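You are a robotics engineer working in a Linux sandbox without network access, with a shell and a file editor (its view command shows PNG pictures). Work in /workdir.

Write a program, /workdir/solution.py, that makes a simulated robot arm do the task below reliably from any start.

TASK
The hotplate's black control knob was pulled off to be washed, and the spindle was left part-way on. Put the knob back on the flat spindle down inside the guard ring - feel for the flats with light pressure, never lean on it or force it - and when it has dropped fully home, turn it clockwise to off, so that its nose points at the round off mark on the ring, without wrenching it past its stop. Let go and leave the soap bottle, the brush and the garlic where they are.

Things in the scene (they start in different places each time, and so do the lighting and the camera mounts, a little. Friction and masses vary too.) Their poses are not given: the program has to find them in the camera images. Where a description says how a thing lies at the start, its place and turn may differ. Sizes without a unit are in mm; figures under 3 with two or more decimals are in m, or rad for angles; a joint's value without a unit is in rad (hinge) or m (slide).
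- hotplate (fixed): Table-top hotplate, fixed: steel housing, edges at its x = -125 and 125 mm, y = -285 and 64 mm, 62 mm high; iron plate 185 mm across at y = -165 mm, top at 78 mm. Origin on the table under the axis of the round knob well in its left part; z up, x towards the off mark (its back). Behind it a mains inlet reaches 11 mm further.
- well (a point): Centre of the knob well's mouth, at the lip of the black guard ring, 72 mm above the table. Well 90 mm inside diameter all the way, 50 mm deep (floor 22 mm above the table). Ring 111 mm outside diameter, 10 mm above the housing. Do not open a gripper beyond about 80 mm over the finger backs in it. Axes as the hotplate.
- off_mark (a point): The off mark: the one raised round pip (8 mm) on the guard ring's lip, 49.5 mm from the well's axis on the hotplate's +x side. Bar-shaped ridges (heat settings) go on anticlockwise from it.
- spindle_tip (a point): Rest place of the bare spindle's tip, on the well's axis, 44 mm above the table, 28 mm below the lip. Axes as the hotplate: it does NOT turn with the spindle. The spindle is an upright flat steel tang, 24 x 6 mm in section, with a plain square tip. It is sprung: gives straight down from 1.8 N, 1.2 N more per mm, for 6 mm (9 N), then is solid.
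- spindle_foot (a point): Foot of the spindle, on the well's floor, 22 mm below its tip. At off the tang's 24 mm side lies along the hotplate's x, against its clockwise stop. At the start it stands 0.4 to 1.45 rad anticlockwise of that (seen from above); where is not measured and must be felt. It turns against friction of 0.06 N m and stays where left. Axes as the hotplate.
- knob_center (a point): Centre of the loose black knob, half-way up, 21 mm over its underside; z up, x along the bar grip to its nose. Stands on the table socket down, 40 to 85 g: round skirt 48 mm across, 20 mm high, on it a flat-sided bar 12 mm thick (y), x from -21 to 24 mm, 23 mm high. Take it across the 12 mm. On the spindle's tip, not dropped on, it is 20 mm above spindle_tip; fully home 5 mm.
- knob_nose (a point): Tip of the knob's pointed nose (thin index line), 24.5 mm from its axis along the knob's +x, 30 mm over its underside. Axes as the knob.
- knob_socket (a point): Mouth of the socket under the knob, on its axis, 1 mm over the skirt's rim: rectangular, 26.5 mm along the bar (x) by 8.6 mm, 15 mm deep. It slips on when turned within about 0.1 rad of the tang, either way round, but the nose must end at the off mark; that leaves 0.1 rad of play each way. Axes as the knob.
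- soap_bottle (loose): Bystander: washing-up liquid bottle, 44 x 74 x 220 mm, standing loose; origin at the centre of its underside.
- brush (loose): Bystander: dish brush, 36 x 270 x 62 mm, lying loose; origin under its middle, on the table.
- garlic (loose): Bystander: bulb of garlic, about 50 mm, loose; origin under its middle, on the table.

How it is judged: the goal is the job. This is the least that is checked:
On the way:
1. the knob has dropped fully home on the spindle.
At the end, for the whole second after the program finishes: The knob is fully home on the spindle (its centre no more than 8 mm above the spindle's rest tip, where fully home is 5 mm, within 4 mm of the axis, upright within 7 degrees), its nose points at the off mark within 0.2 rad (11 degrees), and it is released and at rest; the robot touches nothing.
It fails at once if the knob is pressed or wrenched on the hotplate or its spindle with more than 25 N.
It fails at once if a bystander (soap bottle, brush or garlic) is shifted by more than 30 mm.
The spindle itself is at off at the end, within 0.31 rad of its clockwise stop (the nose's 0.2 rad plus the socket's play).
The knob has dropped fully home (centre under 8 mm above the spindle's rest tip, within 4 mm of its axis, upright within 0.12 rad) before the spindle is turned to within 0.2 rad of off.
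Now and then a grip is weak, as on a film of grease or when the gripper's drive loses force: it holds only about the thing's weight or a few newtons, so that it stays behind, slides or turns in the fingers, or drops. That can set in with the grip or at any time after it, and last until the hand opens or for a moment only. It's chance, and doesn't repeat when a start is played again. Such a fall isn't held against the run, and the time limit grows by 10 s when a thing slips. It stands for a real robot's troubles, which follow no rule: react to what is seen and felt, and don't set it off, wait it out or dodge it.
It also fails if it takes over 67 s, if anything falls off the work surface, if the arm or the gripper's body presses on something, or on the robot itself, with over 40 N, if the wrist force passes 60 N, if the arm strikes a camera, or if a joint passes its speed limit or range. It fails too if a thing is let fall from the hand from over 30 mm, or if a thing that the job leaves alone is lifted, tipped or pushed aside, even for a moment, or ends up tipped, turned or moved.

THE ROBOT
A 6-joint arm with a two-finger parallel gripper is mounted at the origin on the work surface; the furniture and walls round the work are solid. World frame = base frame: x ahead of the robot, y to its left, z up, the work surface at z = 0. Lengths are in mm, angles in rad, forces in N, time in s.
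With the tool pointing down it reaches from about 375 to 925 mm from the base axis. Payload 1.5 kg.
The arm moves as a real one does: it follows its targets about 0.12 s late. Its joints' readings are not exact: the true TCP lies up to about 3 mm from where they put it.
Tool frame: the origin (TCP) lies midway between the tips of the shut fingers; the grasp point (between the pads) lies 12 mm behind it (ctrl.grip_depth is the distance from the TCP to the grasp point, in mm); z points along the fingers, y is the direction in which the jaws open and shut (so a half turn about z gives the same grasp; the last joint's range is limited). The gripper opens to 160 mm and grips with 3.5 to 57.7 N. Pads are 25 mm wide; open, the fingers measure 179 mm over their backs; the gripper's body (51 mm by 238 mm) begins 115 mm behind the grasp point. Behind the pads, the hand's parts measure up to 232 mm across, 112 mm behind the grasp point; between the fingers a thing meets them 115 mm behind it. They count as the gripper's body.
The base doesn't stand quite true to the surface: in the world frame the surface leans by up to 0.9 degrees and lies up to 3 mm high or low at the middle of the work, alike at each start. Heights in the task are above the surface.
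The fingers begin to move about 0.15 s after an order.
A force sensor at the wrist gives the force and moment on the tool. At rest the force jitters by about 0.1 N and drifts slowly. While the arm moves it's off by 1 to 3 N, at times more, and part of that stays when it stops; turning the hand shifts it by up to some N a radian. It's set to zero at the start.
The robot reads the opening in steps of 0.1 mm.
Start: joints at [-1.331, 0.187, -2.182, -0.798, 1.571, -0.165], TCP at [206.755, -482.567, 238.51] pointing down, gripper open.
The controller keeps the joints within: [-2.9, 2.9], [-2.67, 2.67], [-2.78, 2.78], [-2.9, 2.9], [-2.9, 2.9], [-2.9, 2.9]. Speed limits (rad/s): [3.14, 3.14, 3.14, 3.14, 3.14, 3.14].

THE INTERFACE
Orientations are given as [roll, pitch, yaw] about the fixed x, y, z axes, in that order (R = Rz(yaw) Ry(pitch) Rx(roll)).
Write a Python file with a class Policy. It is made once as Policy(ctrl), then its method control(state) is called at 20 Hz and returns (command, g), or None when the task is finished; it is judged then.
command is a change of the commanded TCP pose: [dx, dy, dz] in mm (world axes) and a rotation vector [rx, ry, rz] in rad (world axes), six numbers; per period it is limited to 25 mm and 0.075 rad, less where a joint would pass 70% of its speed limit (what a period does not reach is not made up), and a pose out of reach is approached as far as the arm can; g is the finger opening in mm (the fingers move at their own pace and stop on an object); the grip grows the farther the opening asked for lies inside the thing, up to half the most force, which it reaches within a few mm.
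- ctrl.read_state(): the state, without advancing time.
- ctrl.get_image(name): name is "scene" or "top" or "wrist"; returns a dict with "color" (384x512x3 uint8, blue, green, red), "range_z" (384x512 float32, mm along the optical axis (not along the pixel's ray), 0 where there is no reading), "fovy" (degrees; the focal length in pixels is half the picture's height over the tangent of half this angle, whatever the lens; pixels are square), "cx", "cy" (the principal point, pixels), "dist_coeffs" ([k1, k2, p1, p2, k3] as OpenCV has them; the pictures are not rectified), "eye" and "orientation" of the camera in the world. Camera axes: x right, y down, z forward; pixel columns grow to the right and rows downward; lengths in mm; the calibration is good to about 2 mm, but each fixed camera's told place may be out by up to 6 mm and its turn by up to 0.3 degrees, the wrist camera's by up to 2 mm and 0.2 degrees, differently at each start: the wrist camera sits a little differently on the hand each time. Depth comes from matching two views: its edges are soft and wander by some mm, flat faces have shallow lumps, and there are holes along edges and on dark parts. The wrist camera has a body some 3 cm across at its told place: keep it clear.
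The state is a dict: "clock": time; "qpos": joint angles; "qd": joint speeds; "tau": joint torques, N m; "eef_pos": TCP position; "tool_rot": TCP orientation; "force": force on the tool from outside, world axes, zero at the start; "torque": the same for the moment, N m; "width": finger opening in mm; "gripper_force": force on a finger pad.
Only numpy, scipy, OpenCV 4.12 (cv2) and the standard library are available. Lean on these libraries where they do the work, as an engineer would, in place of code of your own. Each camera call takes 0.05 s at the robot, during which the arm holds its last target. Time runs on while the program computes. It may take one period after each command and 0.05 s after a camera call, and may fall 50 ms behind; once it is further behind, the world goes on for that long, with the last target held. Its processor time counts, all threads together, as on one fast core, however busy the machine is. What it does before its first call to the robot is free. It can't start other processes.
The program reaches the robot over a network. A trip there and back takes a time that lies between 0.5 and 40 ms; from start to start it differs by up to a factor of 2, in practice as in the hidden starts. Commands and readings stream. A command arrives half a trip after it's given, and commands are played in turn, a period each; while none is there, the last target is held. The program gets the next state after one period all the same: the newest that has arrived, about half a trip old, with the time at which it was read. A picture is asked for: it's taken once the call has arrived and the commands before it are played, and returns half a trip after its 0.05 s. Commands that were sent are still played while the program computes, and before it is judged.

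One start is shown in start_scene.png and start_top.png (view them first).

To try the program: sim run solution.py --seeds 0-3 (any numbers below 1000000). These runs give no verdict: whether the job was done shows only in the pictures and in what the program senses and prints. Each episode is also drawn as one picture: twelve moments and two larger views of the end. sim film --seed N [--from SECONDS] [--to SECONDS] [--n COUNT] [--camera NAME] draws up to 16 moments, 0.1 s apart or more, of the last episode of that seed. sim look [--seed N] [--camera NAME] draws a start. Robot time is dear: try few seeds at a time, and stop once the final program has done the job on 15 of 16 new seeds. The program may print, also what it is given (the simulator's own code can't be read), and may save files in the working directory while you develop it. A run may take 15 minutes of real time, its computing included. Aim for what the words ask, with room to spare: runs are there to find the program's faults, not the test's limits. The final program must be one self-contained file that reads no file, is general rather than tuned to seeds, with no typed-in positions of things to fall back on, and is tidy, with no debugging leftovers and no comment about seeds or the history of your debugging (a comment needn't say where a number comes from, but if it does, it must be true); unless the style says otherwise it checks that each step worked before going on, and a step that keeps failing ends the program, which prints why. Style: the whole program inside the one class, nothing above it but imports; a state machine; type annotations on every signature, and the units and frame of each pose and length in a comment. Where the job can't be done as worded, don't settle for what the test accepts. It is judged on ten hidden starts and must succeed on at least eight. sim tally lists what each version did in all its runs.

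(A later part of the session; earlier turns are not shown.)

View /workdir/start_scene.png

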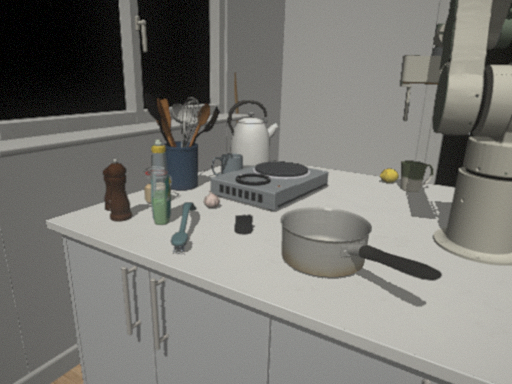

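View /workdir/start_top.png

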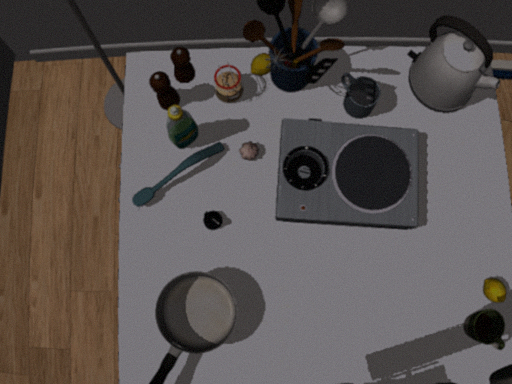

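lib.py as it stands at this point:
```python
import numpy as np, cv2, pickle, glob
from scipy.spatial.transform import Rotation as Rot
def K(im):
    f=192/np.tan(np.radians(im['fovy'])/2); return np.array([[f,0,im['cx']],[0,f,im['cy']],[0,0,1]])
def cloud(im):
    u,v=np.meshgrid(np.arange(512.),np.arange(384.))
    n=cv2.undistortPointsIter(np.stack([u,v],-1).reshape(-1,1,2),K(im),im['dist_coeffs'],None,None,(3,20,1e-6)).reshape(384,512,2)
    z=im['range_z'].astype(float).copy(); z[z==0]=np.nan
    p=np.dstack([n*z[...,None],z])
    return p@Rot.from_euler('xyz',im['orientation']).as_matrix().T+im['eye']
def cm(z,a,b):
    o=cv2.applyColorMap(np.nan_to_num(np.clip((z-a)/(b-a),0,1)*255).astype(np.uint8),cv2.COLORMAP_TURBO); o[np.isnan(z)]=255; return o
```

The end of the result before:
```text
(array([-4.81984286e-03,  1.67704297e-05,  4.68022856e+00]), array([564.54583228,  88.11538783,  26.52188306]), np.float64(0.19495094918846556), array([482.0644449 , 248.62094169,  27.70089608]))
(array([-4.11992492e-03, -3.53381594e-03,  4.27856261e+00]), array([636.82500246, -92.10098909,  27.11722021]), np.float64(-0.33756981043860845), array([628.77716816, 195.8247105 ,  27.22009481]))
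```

```bash
cd /workdir; sim run probe.py --seeds 0-1; sim run probe.py --seeds 17;  sim run probe.py --seeds 25; python3 -c "
from lib import *
R=[]
for f in sorted(glob.glob('data/p_*')):
    d,l=pickle.load(open(f,'rb'))
    R.append(np.hstack([d['w1']['color'],cm(cloud(d['w1'])[...,2],10,90),d['k1']['color'],cm(cloud(d['k1'])[...,2],-5,55)]))
cv2.imwrite('m.png',np.vstack(R))"
```

View /workdir/m.png

```text
seed 0: ran (8.98 s)
  peaks (forces smoothed over 0.04 s; joint_speed as a share of its limit): {'wrist_N': 4.39, 'joint_speed': 0.28}
  printed:
    [-3.73873009e-03 -3.29483789e-03  3.91770001e+00] [634.9711239  -90.58680615  26.65149929] -0.32830493661746507 [629.62641139 190.55061503  26.71914981]
    2.51 err [-0.01 -1.58  1.09] [ 3.1374e+00 -2.1000e-03  5.7170e-01] 0.5717 [-0.279  0.478 -1.884 -0.796  1.57  -0.85 ] [-1.88 -1.25 -0.43] [-0.042  0.048  0.021]
    3.31 err [ 2.23 -0.69  2.64] [ 3.1374 -0.0038  0.5717] 0.5717 [-0.277  0.68  -1.943 -1.057  1.571 -0.849] [-1.43 -1.18 -0.04] [-0.029  0.052  0.026]
    4.17 err [-3.4   1.32 -4.85] [-3.1341  0.0065  0.572 ] 0.5717 [-0.276  0.484 -1.887 -0.79   1.571 -0.848] [-1.75 -1.2  -0.25] [-0.054  0.058  0.011]
    5.52 err [ 1.49 -1.27  2.29] [ 3.1377e+00 -2.9000e-03  5.7060e-01] 0.5717 [ 0.161  0.507 -1.826 -0.766  1.568 -0.41 ] [-1.68 -1.44 -0.13] [-0.041  0.079 -0.002]
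    6.32 err [1.88 0.46 2.23] [ 3.14   -0.0044  0.5718] 0.5717 [ 0.162  0.67  -1.884 -0.987  1.571 -0.409] [-1.46 -1.19  0.04] [-0.035  0.048  0.013]
seed 1: ran (9.12 s)
  peaks (forces smoothed over 0.04 s; joint_speed as a share of its limit): {'wrist_N': 4.26, 'joint_speed': 0.34}
  printed:
    [-4.17213692e-03 -4.23392809e-04  4.33674823e+00] [565.73048476  87.99313311  26.0041784 ] 0.18701062632189358 [477.29611016 244.71483477  25.7063861 ]
    3.0 err [ 0.24 -1.98  1.42] [ 3.1368e+00 -1.2000e-03  1.0865e+00] 1.087 [ 0.     0.355 -2.099 -0.888  1.57  -1.087] [-0.75  1.71  0.06] [0.021 0.001 0.025]
    3.8 err [2.04 0.34 1.97] [ 3.1376e+00 -2.1000e-03  1.0878e+00] 1.087 [ 0.004  0.6   -2.164 -1.198  1.571 -1.084] [-0.03  1.91 -0.  ] [0.008 0.002 0.029]
    4.66 err [-3.58  0.42 -4.26] [-3.1334  0.0041  1.0875] 1.087 [ 0.004  0.362 -2.101 -0.883  1.571 -1.084] [-0.29  1.55 -0.41] [ 0.004 -0.013  0.013]
    5.66 err [ 1.9  -0.89  2.12] [ 3.1377e+00 -1.9000e-03  1.0853e+00] 1.087 [ 0.31   0.292 -2.199 -0.925  1.569 -0.775] [-0.65  1.62  0.11] [0.004 0.021 0.04 ]
    6.46 err [1.49 0.62 1.83] [ 3.1383 -0.0032  1.0873] 1.087 [ 0.312  0.519 -2.272 -1.225  1.571 -0.775] [-0.3   1.77  0.31] [ 0.008 -0.015  0.022]
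seed 0 drawn, picture: /workdir/pics/film_4_0.png
seed 1 drawn, picture: /workdir/pics/film_4_1.png
2 run
seed 17: ran (9.42 s)
  peaks (forces smoothed over 0.04 s; joint_speed as a share of its limit): {'wrist_N': 4.31, 'joint_speed': 0.4}
  printed:
    [-4.99839950e-03 -3.34330967e-03 -3.48979919e+00] [ 588.92717279 -136.62344498   19.92748977] -0.10578038563635839 [440.7105434  186.57148972  25.49460659]
    2.65 err [ 0.18 -1.55  1.28] [ 3.1371e+00 -2.1000e-03  7.9420e-01] 0.7942 [-0.374  0.413 -2.    -0.847  1.571 -1.168] [-0.27 -0.33  0.34] [ 0.016 -0.001 -0.01 ]
    3.45 err [ 1.97 -0.79  2.25] [ 3.137e+00 -1.900e-03  7.944e-01] 0.7942 [-0.371  0.635 -2.063 -1.132  1.571 -1.166] [-0.15 -0.69  0.81] [ 0.014 -0.001 -0.013]
    4.31 err [-3.27  1.53 -4.56] [-3.1329  0.004   0.7946] 0.7942 [-0.371  0.419 -2.003 -0.842  1.571 -1.165] [-0.16 -0.46 -0.08] [ 0.025 -0.002 -0.001]
    5.96 err [ 1.49 -0.92  2.48] [ 3.137e+00 -2.200e-03  7.936e-01] 0.7942 [ 0.218  0.183 -2.362 -0.979  1.568 -0.576] [-0.05 -0.27  0.41] [ 0.009  0.016 -0.019]
    6.76 err [ 1.94 -0.1   1.45] [ 3.1393 -0.0033  0.7932] 0.7942 [ 0.218  0.463 -2.446 -1.342  1.571 -0.575] [-0.25 -0.77  0.31] [ 0.    -0.024 -0.016]
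seed 17 drawn, picture: /workdir/pics/film_5_17.png
1 run
seed 25: ran (9.09 s)
  peaks (forces smoothed over 0.04 s; joint_speed as a share of its limit): {'wrist_N': 4.23, 'joint_speed': 0.37}
  printed:
    [-4.81519453e-03 -5.96439646e-03 -5.33692545e+00] [539.3490332  -32.2755063   17.40883294] -0.0854619533382297 [472.78564032 203.51390364  16.88480041]
    2.71 err [ 0.21 -1.92  1.43] [ 3.1367e+00 -2.0000e-03  8.1400e-01] 0.8145 [-0.223  0.299 -2.193 -0.926  1.57  -1.037] [-0.1   0.01  0.27] [-0.001  0.005  0.009]
    3.51 err [ 2.16 -0.19  1.93] [ 3.1376e+00 -2.3000e-03  8.1530e-01] 0.8145 [-0.22   0.567 -2.264 -1.265  1.571 -1.035] [-0.    0.07  0.31] [-0.012 -0.006 -0.001]
    4.38 err [-3.63  1.21 -4.22] [-3.1334  0.0046  0.815 ] 0.8145 [-0.22   0.305 -2.196 -0.921  1.571 -1.035] [-0.38  0.12  0.22] [ 0.014  0.005 -0.004]
    5.62 err [ 1.63 -1.03  2.06] [ 3.1377e+00 -2.3000e-03  8.1330e-01] 0.8145 [ 0.236  0.252 -2.262 -0.947  1.569 -0.577] [-0.27  0.11  0.05] [-0.008  0.013  0.018]
    6.42 err [1.93 0.3  1.82] [ 3.1391 -0.0035  0.8143] 0.8145 [ 0.238  0.496 -2.337 -1.267  1.571 -0.577] [-0.14 -0.05  0.3 ] [-0.004  0.002 -0.005]
seed 25 drawn, picture: /workdir/pics/film_6_25.png
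1 run
```

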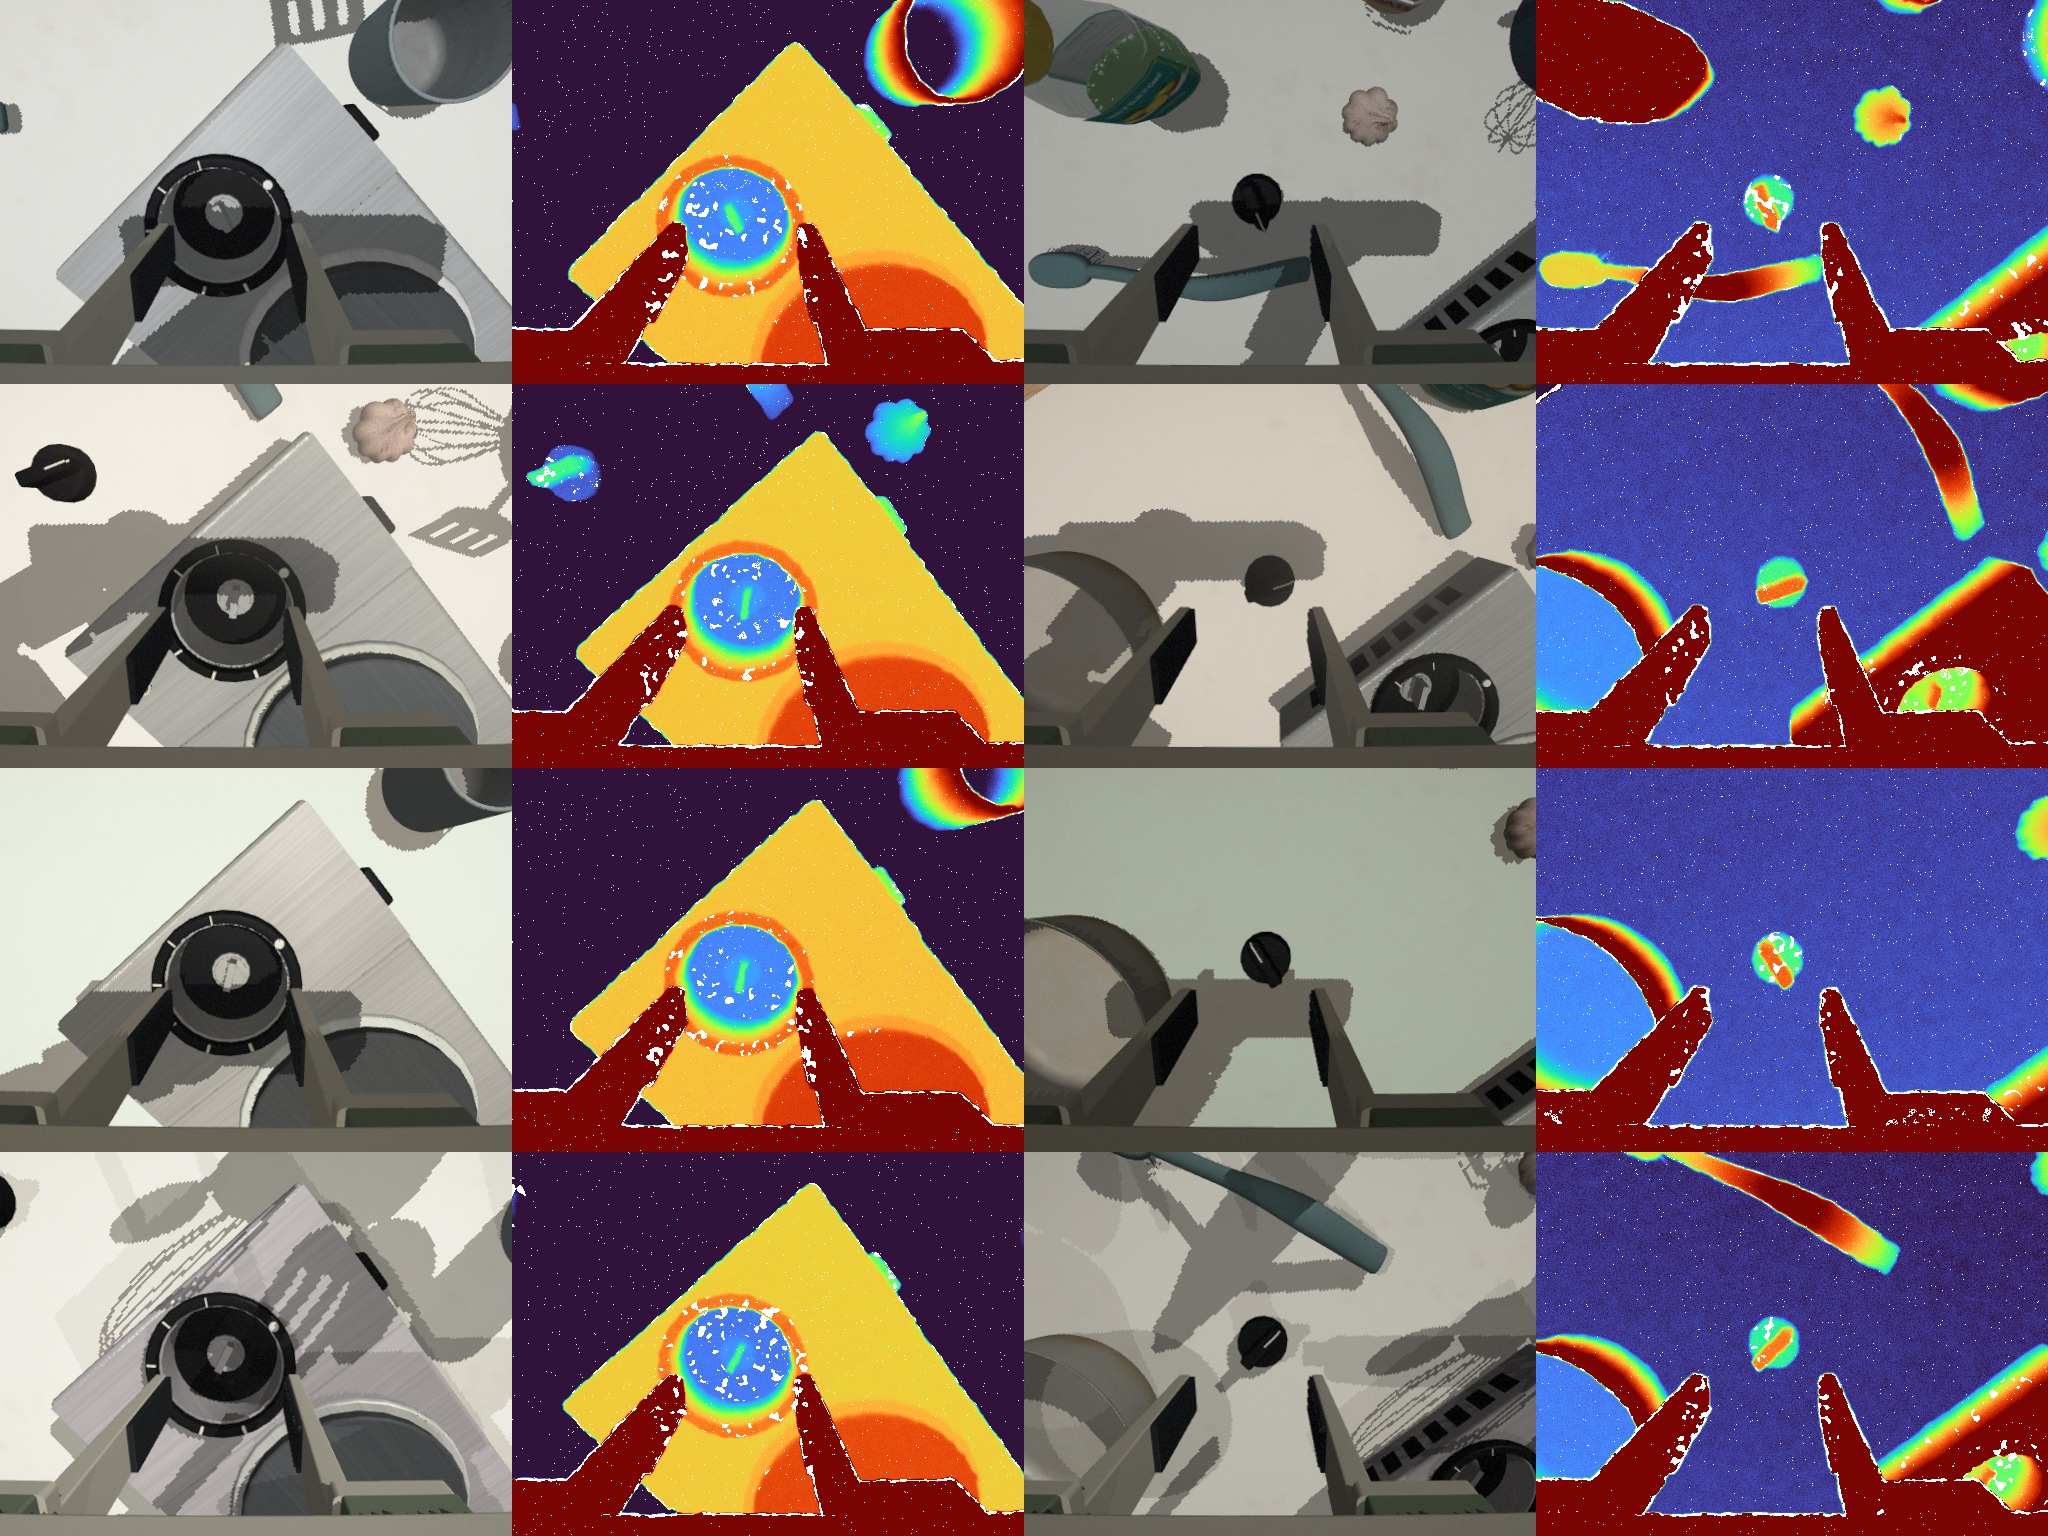

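```bash
cd /workdir; python3 -c "
from lib import *
np.set_printoptions(precision=3,suppress=True,linewidth=200)
R=[]
for f in sorted(glob.glob('data/p_*')):
    d,l=pickle.load(open(f,'rb'))
    z=lambda a,u,v,r:cv2.resize(a[v-r:v+r,u-r:u+r],(480,480),interpolation=cv2.INTER_NEAREST)
    gm=lambda a:(255*(a/255.)**.55).astype(np.uint8)
    R.append(np.hstack([z(gm(d['w1']['color']),224,215,80),z(cm(cloud(d['w1'])[...,2],15,80),224,215,80),z(gm(d['k1']['color']),238,197,40),z(gm(d['k2']['color']),238,237,80)]))
cv2.imwrite('m.png',np.vstack(R))
c=l[0][0]['eef_pos'].copy()
for st,u,g in l[40:]:
    pass
for i,(st,u,g) in enumerate(l):
    if i>40: print(round(st['clock'],2),c,st['eef_pos']-c,st['tool_rot'],st['force'],st['torque'],st['width'],st['gripper_force'])
    c+=u[:3]
"
```

View /workdir/m.png

```text
2.11 [532.899 -40.966 200.722] [-10.07  -13.869   2.708] [ 3.137 -0.003  0.717] [1.052 0.361 0.306] [ 0.049 -0.035 -0.001] 69.94699999999999 0.0
2.16 [535.711 -37.178 200.407] [ -8.275 -11.372   2.442] [ 3.137 -0.003  0.745] [ 0.621  1.59  -0.255] [ 0.079 -0.039 -0.003] 69.94699999999999 0.0
2.21 [537.729 -34.459 200.181] [-6.39  -8.967  2.168] [ 3.137 -0.003  0.768] [ 0.491  0.669 -0.161] [ 0.066 -0.03  -0.01 ] 69.94699999999999 0.0
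2.26 [538.943 -32.822 200.045] [-4.455 -6.705  1.894] [ 3.137 -0.003  0.786] [0.426 0.796 0.643] [ 0.049 -0.02  -0.004] 69.94699999999999 0.0
2.31 [539.349 -32.276 200.   ] [-2.518 -4.409  1.617] [ 3.137 -0.003  0.799] [0.577 0.49  0.278] [ 0.04  -0.049  0.001] 69.94699999999999 0.0
2.36 [539.349 -32.276 200.   ] [-0.999 -2.624  1.389] [ 3.137 -0.002  0.807] [0.163 0.923 0.52 ] [ 0.057 -0.052  0.009] 69.94699999999999 0.0
2.41 [539.349 -32.276 200.   ] [-0.28  -1.874  1.257] [ 3.137 -0.002  0.812] [0.571 0.109 0.305] [ 0.046 -0.028 -0.008] 69.94699999999999 0.0
2.46 [539.349 -32.276 200.   ] [-0.092 -1.803  1.21 ] [ 3.137 -0.002  0.813] [ 0.183 -0.065  0.13 ] [ 0.01  -0.009  0.001] 69.94699999999999 0.0
2.51 [539.349 -32.276 200.   ] [-0.081 -1.921  1.226] [ 3.137 -0.002  0.814] [-0.103 -0.056  0.156] [-0.016  0.009 -0.008] 69.94699999999999 0.0
2.56 [539.349 -32.276 200.   ] [-0.03  -1.868  1.266] [ 3.137 -0.002  0.814] [ 0.235 -0.082  0.105] [ 0.006  0.021 -0.001] 69.94699999999999 0.0
2.61 [539.349 -32.276 200.   ] [ 0.016 -1.889  1.3  ] [ 3.137 -0.002  0.814] [ 0.046 -0.128  0.098] [ 0.01   0.004 -0.004] 69.94699999999999 0.0
2.66 [539.349 -32.276 200.   ] [ 0.105 -1.94   1.365] [ 3.137 -0.002  0.814] [-0.03  -0.229  0.283] [-0.004  0.008  0.002] 69.94699999999999 0.0
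2.71 [539.349 -32.276 200.   ] [ 0.213 -1.919  1.426] [ 3.137 -0.002  0.814] [-0.103  0.013  0.268] [-0.001  0.005  0.009] 69.94699999999999 0.0
2.76 [539.341 -32.202 196.14 ] [ 0.267 -2.036  5.261] [ 3.137 -0.002  0.814] [-0.064 -0.251  0.167] [-0.017  0.019 -0.002] 69.94699999999999 0.0
2.81 [539.318 -31.994 185.146] [ 0.625 -2.27  16.064] [ 3.136 -0.002  0.814] [-0.422 -0.378  0.493] [ 0.009  0.098 -0.002] 69.94699999999999 0.0
2.86 [539.283 -31.683 168.694] [ 3.044 -2.887 31.472] [ 3.13  -0.006  0.815] [-0.495 -0.109  2.822] [-0.005  0.022 -0.004] 69.94699999999999 0.0
2.91 [539.243 -31.316 149.287] [ 6.051 -3.694 45.385] [ 3.122 -0.01   0.815] [0.516 0.012 4.982] [-0.033 -0.038  0.022] 69.94699999999999 0.0
2.96 [539.202 -30.949 129.88 ] [ 7.097 -4.016 51.902] [ 3.121 -0.011  0.815] [ 0.571 -0.707  4.621] [-0.034 -0.038 -0.002] 69.94699999999999 0.0
3.01 [539.168 -30.638 113.427] [ 5.97  -3.908 49.478] [ 3.126 -0.008  0.815] [-0.237 -0.733  1.304] [ 0.001 -0.023 -0.007] 69.94699999999999 0.0
3.06 [539.144 -30.43  102.434] [ 3.57  -3.466 39.189] [ 3.134 -0.004  0.815] [ 0.061  0.084 -0.751] [ 0.002  0.001 -0.007] 69.94699999999999 0.0
3.11 [539.136 -30.357  98.574] [ 0.65  -2.828 23.028] [-3.14   0.002  0.815] [ 0.01  -0.141 -2.306] [-0.017  0.005 -0.006] 69.94699999999999 0.0
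3.16 [539.136 -30.357  98.574] [-2.171 -2.176  7.431] [-3.131  0.007  0.814] [-0.619  0.374 -3.615] [0.003 0.004 0.008] 69.94699999999999 0.0
3.21 [539.136 -30.357  98.574] [-3.872 -1.779 -1.423] [-3.127  0.01   0.814] [-1.483  0.067 -4.577] [-0.014  0.058 -0.   ] 69.94699999999999 0.0
3.26 [539.136 -30.357  98.574] [-3.072 -1.754 -3.462] [-3.129  0.008  0.814] [-1.286 -0.052 -2.986] [-0.002  0.007 -0.005] 69.94699999999999 0.0
3.31 [539.136 -30.357  98.574] [-0.459 -2.077 -1.29 ] [-3.136  0.004  0.815] [-0.02  -0.111  0.07 ] [-0.002 -0.021 -0.017] 69.94699999999999 0.0
3.36 [539.136 -30.357  98.574] [ 1.552 -2.241  1.195] [ 3.141 -0.     0.815] [ 0.706 -0.093  1.191] [-0.009 -0.064 -0.009] 69.94699999999999 0.0
3.41 [539.136 -30.357  98.574] [ 1.855 -2.169  2.294] [ 3.139 -0.001  0.815] [-0.407  0.349  0.3  ] [-0.022  0.007 -0.027] 69.94699999999999 0.0
3.46 [539.136 -30.357  98.574] [ 2.2   -2.101  3.009] [ 3.138 -0.002  0.815] [-0.128  0.068  0.171] [-0.003 -0.003 -0.007] 69.94699999999999 0.0
3.51 [539.136 -30.357  98.574] [ 2.372 -2.11   3.354] [ 3.138 -0.002  0.815] [-0.003  0.071  0.311] [-0.012 -0.006 -0.001] 69.94699999999999 0.0
3.62 [539.054 -30.349 102.307] [ 1.581 -1.878 -0.918] [ 3.139 -0.002  0.815] [-0.087  0.271 -0.091] [-0.001  0.019  0.001] 69.94699999999999 0.0
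3.67 [538.82  -30.328 112.936] [  1.511  -1.805 -11.522] [ 3.14  -0.001  0.815] [ 0.46   0.398 -0.191] [-0.    -0.071  0.011] 69.94699999999999 0.0
3.73 [538.47  -30.297 128.845] [ -0.616  -1.573 -26.647] [-3.137  0.003  0.815] [ 0.217  0.414 -2.245] [-0.044 -0.052 -0.017] 69.94699999999999 0.0
3.77 [538.057 -30.261 147.61 ] [ -3.749  -0.801 -40.41 ] [-3.127  0.008  0.815] [-1.052  0.703 -4.588] [-0.011  0.081 -0.013] 69.94699999999999 0.0
3.83 [537.644 -30.224 166.375] [ -4.501  -0.36  -47.061] [-3.124  0.01   0.815] [-0.793  0.472 -4.061] [ 0.039  0.036 -0.007] 69.94699999999999 0.0
3.88 [537.294 -30.193 182.284] [ -3.045  -0.726 -44.979] [-3.127  0.008  0.815] [-0.215 -0.652 -1.677] [-0.018 -0.005  0.008] 69.94699999999999 0.0
3.92 [537.06  -30.172 192.914] [ -0.631  -1.003 -35.056] [-3.134  0.004  0.815] [ 0.195 -1.141 -0.569] [-0.019 -0.022  0.   ] 69.94699999999999 0.0
3.98 [536.977 -30.165 196.646] [  1.766  -1.391 -19.172] [ 3.141 -0.001  0.815] [0.657 0.598 1.401] [-0.005 -0.017 -0.007] 69.94699999999999 0.0
4.03 [536.977 -30.165 196.646] [ 3.822 -1.849 -3.743] [ 3.133 -0.005  0.815] [0.212 0.593 3.685] [-0.039 -0.022  0.015] 69.94699999999999 0.0
4.08 [536.977 -30.165 196.646] [ 4.871 -2.014  4.972] [ 3.129 -0.008  0.816] [0.659 0.359 4.295] [ 0.007 -0.051 -0.005] 69.94699999999999 0.0
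4.12 [536.977 -30.165 196.646] [ 3.82  -1.982  6.696] [ 3.131 -0.006  0.815] [ 0.34  -0.609  2.689] [-0.033 -0.024 -0.014] 69.94699999999999 0.0
4.17 [536.977 -30.165 196.646] [ 1.206 -1.441  4.069] [ 3.139 -0.002  0.815] [-0.547 -0.019  1.008] [ 0.009  0.04  -0.002] 69.94699999999999 0.0
4.22 [536.977 -30.165 196.646] [-0.745 -1.027  1.308] [-3.137  0.002  0.815] [-0.534  0.516 -0.539] [-0.015  0.042 -0.009] 69.94699999999999 0.0
4.28 [536.977 -30.165 196.646] [-0.905 -1.001  0.22 ] [-3.135  0.004  0.815] [-0.051  0.229  0.114] [-0.005 -0.023  0.003] 69.94699999999999 0.0
4.33 [536.977 -30.165 196.646] [-0.961 -1.01  -0.368] [-3.134  0.004  0.815] [-0.143 -0.027  0.851] [-0.017 -0.05   0.011] 69.94699999999999 0.0
4.38 [536.977 -30.165 196.646] [-1.263 -0.896 -0.864] [-3.133  0.005  0.815] [-0.383  0.123  0.219] [ 0.014  0.005 -0.004] 69.94699999999999 0.0
4.42 [536.442 -28.168 196.682] [-0.589 -2.941 -0.81 ] [-3.134  0.005  0.815] [0.059 0.177 0.111] [-0.008  0.008 -0.007] 69.94699999999999 0.0
4.47 [534.853 -22.245 196.789] [ 1.37  -8.945 -0.564] [-3.135  0.004  0.814] [ 0.224 -0.276  0.754] [-0.033 -0.027 -0.011] 69.94699999999999 0.0
4.53 [532.265 -12.597 196.962] [  3.805 -17.732  -0.709] [-3.135  0.005  0.812] [ 0.237 -1.813 -0.044] [-0.19  -0.056  0.001] 69.94699999999999 0.0
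4.58 [528.766   0.446 197.197] [  6.592 -26.583  -0.551] [-3.136  0.005  0.81 ] [ 1.211 -2.328  0.4  ] [-0.214 -0.053  0.012] 69.94699999999999 0.0
4.62 [524.475  16.441 197.484] [  9.115 -34.399  -0.214] [-3.137  0.004  0.809] [ 0.381 -2.154  0.11 ] [-0.209 -0.081 -0.004] 69.94699999999999 0.0
4.67 [519.538  34.843 197.815] [ 10.945 -40.954  -0.182] [-3.138  0.003  0.809] [ 0.009 -1.448  0.669] [-0.158 -0.046 -0.011] 69.94699999999999 0.0
4.72 [514.124  55.025 198.178] [ 12.298 -46.259  -0.291] [-3.138  0.003  0.809] [-0.195 -1.726  0.91 ] [-0.152 -0.038  0.008] 69.94699999999999 0.0
4.78 [508.416  76.301 198.561] [ 13.332 -50.041  -0.315] [-3.138  0.003  0.81 ] [ 0.683 -1.265 -0.434] [-0.132 -0.026  0.001] 69.94699999999999 0.0
4.83 [502.61   97.945 198.95 ] [ 13.988 -52.15   -0.242] [-3.139  0.002  0.81 ] [ 0.311 -1.107  0.085] [-0.079 -0.036 -0.011] 69.94699999999999 0.0
4.88 [496.903 119.22  199.332] [ 14.159 -52.552  -0.136] [-3.139  0.001  0.811] [ 0.109 -1.317  0.619] [-0.039 -0.022  0.002] 69.94699999999999 0.0
4.92 [491.488 139.402 199.695] [ 13.821 -51.191  -0.008] [-3.14   0.001  0.812] [ 0.6   -0.559  0.114] [-0.013  0.011 -0.011] 69.94699999999999 0.0
4.97 [486.552 157.804 200.026] [ 12.986 -48.123   0.133] [-3.141 -0.     0.813] [-0.991  1.137  1.044] [0.035 0.016 0.001] 69.94699999999999 0.0
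5.03 [482.261 173.799 200.314] [ 11.684 -43.446   0.284] [-3.141 -0.001  0.815] [-0.625  0.681  0.428] [0.061 0.03  0.008] 69.94699999999999 0.0
5.08 [478.762 186.843 200.548] [  9.947 -37.31    0.425] [-3.141 -0.002  0.816] [-0.101  1.266  0.783] [0.103 0.011 0.008] 69.94699999999999 0.0
5.12 [476.174 196.49  200.722] [  7.36  -30.039   0.367] [-3.141 -0.002  0.817] [-1.015  0.559  0.188] [0.131 0.06  0.005] 69.94699999999999 0.0
5.17 [474.585 202.413 200.828] [  4.94  -21.608   0.753] [ 3.141 -0.003  0.818] [-1.662  2.216  0.032] [ 0.187  0.077 -0.002] 69.94699999999999 0.0
5.22 [474.049 204.41  200.864] [  2.781 -12.536   1.323] [ 3.14  -0.004  0.819] [-0.592  2.489  0.579] [ 0.188  0.048 -0.009] 69.94699999999999 0.0
5.28 [474.049 204.41  200.864] [ 0.741 -5.073  1.496] [ 3.14  -0.005  0.82 ] [-0.681  2.515  0.966] [0.211 0.068 0.002] 69.94699999999999 0.0
5.33 [474.049 204.41  200.864] [-0.246 -1.619  1.459] [ 3.139 -0.004  0.82 ] [-0.641  1.967 -0.114] [ 0.161  0.049 -0.003] 69.94699999999999 0.0
5.38 [474.049 204.41  200.864] [-0.258 -1.147  1.349] [ 3.138 -0.003  0.818] [ 0.116  0.535 -0.017] [0.054 0.03  0.015] 69.94699999999999 0.0
5.42 [474.049 204.41  200.864] [-0.038 -1.534  1.233] [ 3.138 -0.002  0.816] [ 0.201 -0.141  0.053] [-0.032 -0.006 -0.011] 69.94699999999999 0.0
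5.47 [474.049 204.41  200.864] [-0.004 -1.458  1.175] [ 3.138 -0.002  0.815] [-0.04   0.332 -0.023] [ 0.021  0.021 -0.018] 69.94699999999999 0.0
5.53 [474.049 204.41  200.864] [ 0.116 -1.674  1.164] [ 3.138 -0.002  0.814] [-0.032  0.205  0.134] [-0.015  0.006  0.008] 69.94699999999999 0.0
5.58 [474.049 204.41  200.864] [ 0.291 -1.878  1.175] [ 3.138 -0.002  0.813] [-0.199 -0.049 -0.069] [-0.016  0.002 -0.012] 69.94699999999999 0.0
5.62 [474.049 204.41  200.864] [ 0.364 -1.927  1.196] [ 3.138 -0.002  0.813] [-0.269  0.106  0.05 ] [-0.008  0.013  0.018] 69.94699999999999 0.0
5.67 [473.987 204.45  197.551] [ 0.51 -2.02  4.53] [ 3.138 -0.002  0.813] [-0.077  0.032  0.188] [-0.009  0.006 -0.005] 69.94699999999999 0.0
5.72 [473.81  204.561 188.115] [ 0.945 -1.999 13.837] [ 3.137 -0.003  0.813] [-0.463 -0.381  0.47 ] [-0.037  0.064 -0.01 ] 69.94699999999999 0.0
5.78 [473.546 204.729 173.992] [ 3.226 -1.509 27.104] [ 3.134 -0.008  0.814] [-0.444  0.307  2.791] [-0.01   0.027  0.003] 69.94699999999999 0.0
5.83 [473.235 204.926 157.334] [ 6.11  -1.137 39.072] [ 3.129 -0.015  0.814] [-0.3   -0.035  4.693] [-0.01  -0.042  0.01 ] 69.94699999999999 0.0
5.88 [472.924 205.123 140.676] [ 7.127 -1.151 44.631] [ 3.129 -0.016  0.813] [-0.313  0.524  4.222] [ 0.008 -0.048 -0.003] 69.94699999999999 0.0
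5.92 [472.66  205.29  126.553] [ 6.229 -1.648 42.557] [ 3.131 -0.012  0.813] [-0.513  1.062  1.316] [-0.012 -0.     0.016] 69.94699999999999 0.0
5.97 [472.483 205.402 117.117] [ 4.197 -2.313 33.77 ] [ 3.136 -0.006  0.813] [ 0.417 -0.165  0.313] [-0.004 -0.001  0.001] 69.94699999999999 0.0
6.03 [472.421 205.441 113.804] [ 1.626 -2.996 19.931] [-3.142  0.002  0.813] [-0.413  0.613 -2.133] [-0.014 -0.01   0.016] 69.94699999999999 0.0
6.08 [472.421 205.441 113.804] [-0.88  -3.636  6.548] [-3.137  0.009  0.812] [-0.936  0.668 -4.185] [-0.013 -0.002 -0.007] 69.94699999999999 0.0
6.12 [472.421 205.441 113.804] [-2.401 -3.963 -1.051] [-3.134  0.013  0.812] [-1.398  0.085 -3.836] [-0.019  0.064 -0.002] 69.94699999999999 0.0
6.17 [472.421 205.441 113.804] [-1.805 -3.599 -2.774] [-3.135  0.011  0.813] [-0.472  0.231 -1.969] [-0.022  0.03   0.025] 69.94699999999999 0.0
6.22 [472.421 205.441 113.804] [ 0.452 -2.983 -0.843] [-3.139  0.005  0.813] [-0.118  0.469  0.59 ] [-0.021 -0.015  0.011] 69.94699999999999 0.0
6.28 [472.421 205.441 113.804] [ 2.104 -2.315  1.281] [ 3.141 -0.001  0.813] [0.527 0.283 1.179] [ 0.007 -0.072 -0.005] 69.94699999999999 0.0
6.33 [472.421 205.441 113.804] [ 2.168 -2.04   2.166] [ 3.14  -0.002  0.814] [-0.65   0.361  0.297] [-0.014  0.034 -0.006] 69.94699999999999 0.0
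6.38 [472.421 205.441 113.804] [ 2.34  -1.755  2.782] [ 3.139 -0.003  0.814] [ 0.001 -0.02   0.187] [ 0.004 -0.01   0.006] 69.94699999999999 0.0
6.42 [472.421 205.441 113.804] [ 2.297 -1.626  3.015] [ 3.139 -0.004  0.814] [-0.136 -0.049  0.295] [-0.004  0.002 -0.005] 69.94699999999999 0.0
6.53 [472.421 205.441 113.804] [ 1.45  -1.577  2.562] [ 3.14  -0.002  0.815] [-0.159 -0.305 -0.122] [-0.021  0.002 -0.002] 69.94699999999999 0.0
6.58 [472.421 205.441 113.804] [ 1.316 -1.512  2.533] [ 3.14  -0.002  0.815] [-0.049 -0.207  0.124] [0.013 0.008 0.005] 69.94699999999999 0.0
6.63 [472.421 205.441 113.804] [ 1.17  -1.517  2.446] [ 3.14  -0.002  0.815] [-0.159 -0.195 -0.113] [ 0.004  0.013 -0.004] 69.94699999999999 0.0
6.68 [472.421 205.441 113.804] [ 1.089 -1.489  2.368] [ 3.14  -0.002  0.815] [-0.259 -0.328  0.001] [ 0.006  0.011 -0.008] 66.66999999999999 0.0
6.73 [472.421 205.441 113.804] [ 1.009 -1.463  2.216] [ 3.14  -0.002  0.815] [-0.084 -0.203  0.206] [ 0.009 -0.011  0.   ] 58.986 0.0
6.78 [472.421 205.441 113.804] [ 0.862 -1.495  1.992] [ 3.141 -0.001  0.815] [-0.342  0.094  0.042] [-0.017 -0.005 -0.005] 49.607 0.0
6.83 [472.421 205.441 113.804] [ 0.729 -1.515  1.787] [ 3.141 -0.001  0.815] [-0.369  0.173  0.468] [-0.003  0.003 -0.014] 39.775999999999996 0.0
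6.88 [472.421 205.441 113.804] [ 0.632 -1.54   1.627] [ 3.141 -0.001  0.815] [-0.459 -0.101  0.334] [-0.015 -0.002  0.007] 29.718999999999998 0.0
6.93 [472.421 205.441 113.804] [ 0.566 -1.555  1.509] [ 3.141 -0.001  0.815] [-0.278  0.067  0.438] [-0.027  0.006 -0.003] 19.549 0.0
6.98 [472.421 205.441 113.804] [ 0.518 -1.566  1.423] [ 3.141 -0.     0.815] [-0.09  -0.041  0.186] [-0.014 -0.001 -0.005] 9.492 0.0
7.03 [472.421 205.441 113.804] [ 0.491 -1.573  1.367] [ 3.141 -0.     0.815] [-0.254 -0.041  0.304] [-0.019 -0.002  0.01 ] 3.277 0.0
7.08 [472.421 205.441 113.804] [ 0.462 -1.576  1.324] [ 3.141 -0.     0.815] [-0.248  0.079  0.217] [-0.011  0.    -0.004] 1.13 0.0
7.13 [472.421 205.441 113.804] [ 0.447 -1.583  1.296] [ 3.142 -0.     0.815] [-0.31   0.2    0.306] [ 0.003 -0.009  0.008] 0.45199999999999996 0.0
7.18 [472.421 205.441 113.804] [ 0.43  -1.585  1.274] [ 3.142 -0.     0.815] [-0.252  0.395  0.429] [-0.019 -0.005 -0.018] 0.45199999999999996 0.0
7.23 [472.421 205.441 113.804] [ 0.422 -1.587  1.262] [ 3.142 -0.     0.815] [-0.036  0.321  0.438] [-0.021  0.003  0.006] 0.45199999999999996 0.0
7.28 [472.421 205.441 113.804] [ 0.414 -1.589  1.253] [ 3.142 -0.     0.815] [-0.249  0.14   0.533] [-0.011  0.007 -0.007] 0.45199999999999996 0.0
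7.33 [472.421 205.441 113.804] [ 0.407 -1.591  1.242] [ 3.142 -0.     0.815] [-0.145  0.378  0.384] [-0.028  0.006 -0.009] 0.45199999999999996 0.0
7.38 [472.421 205.441 113.804] [ 0.409 -1.59   1.242] [ 3.142 -0.     0.815] [-0.19   0.245  0.523] [-0.02  -0.009  0.016] 0.45199999999999996 0.0
7.43 [472.421 205.441 113.804] [ 0.442 -1.581  1.267] [ 3.141 -0.     0.815] [-0.279  0.148  0.53 ] [-0.024 -0.022  0.022] 0.45199999999999996 0.0
7.48 [472.421 205.441 113.804] [ 0.45  -1.581  1.271] [ 3.141 -0.     0.815] [-0.152  0.465  0.447] [-0.025  0.004 -0.009] 0.45199999999999996 0.0
7.53 [472.421 205.441 113.804] [ 0.436 -1.583  1.261] [ 3.142 -0.     0.815] [-0.263  0.286  0.371] [-0.022  0.008 -0.003] 0.45199999999999996 0.0
7.58 [472.421 205.441 113.804] [ 0.438 -1.563  1.268] [ 3.142 -0.     0.815] [-0.144  0.457  0.332] [-0.017 -0.004  0.005] 0.45199999999999996 0.0
7.63 [472.421 205.441 113.804] [ 0.442 -1.557  1.271] [ 3.142 -0.     0.815] [-0.298  0.356  0.429] [-0.008  0.002  0.008] 0.45199999999999996 0.0
7.68 [472.421 205.441 113.804] [ 0.433 -1.564  1.265] [ 3.142 -0.     0.815] [-0.268  0.429  0.441] [-0.011  0.007 -0.012] 0.45199999999999996 0.0
```

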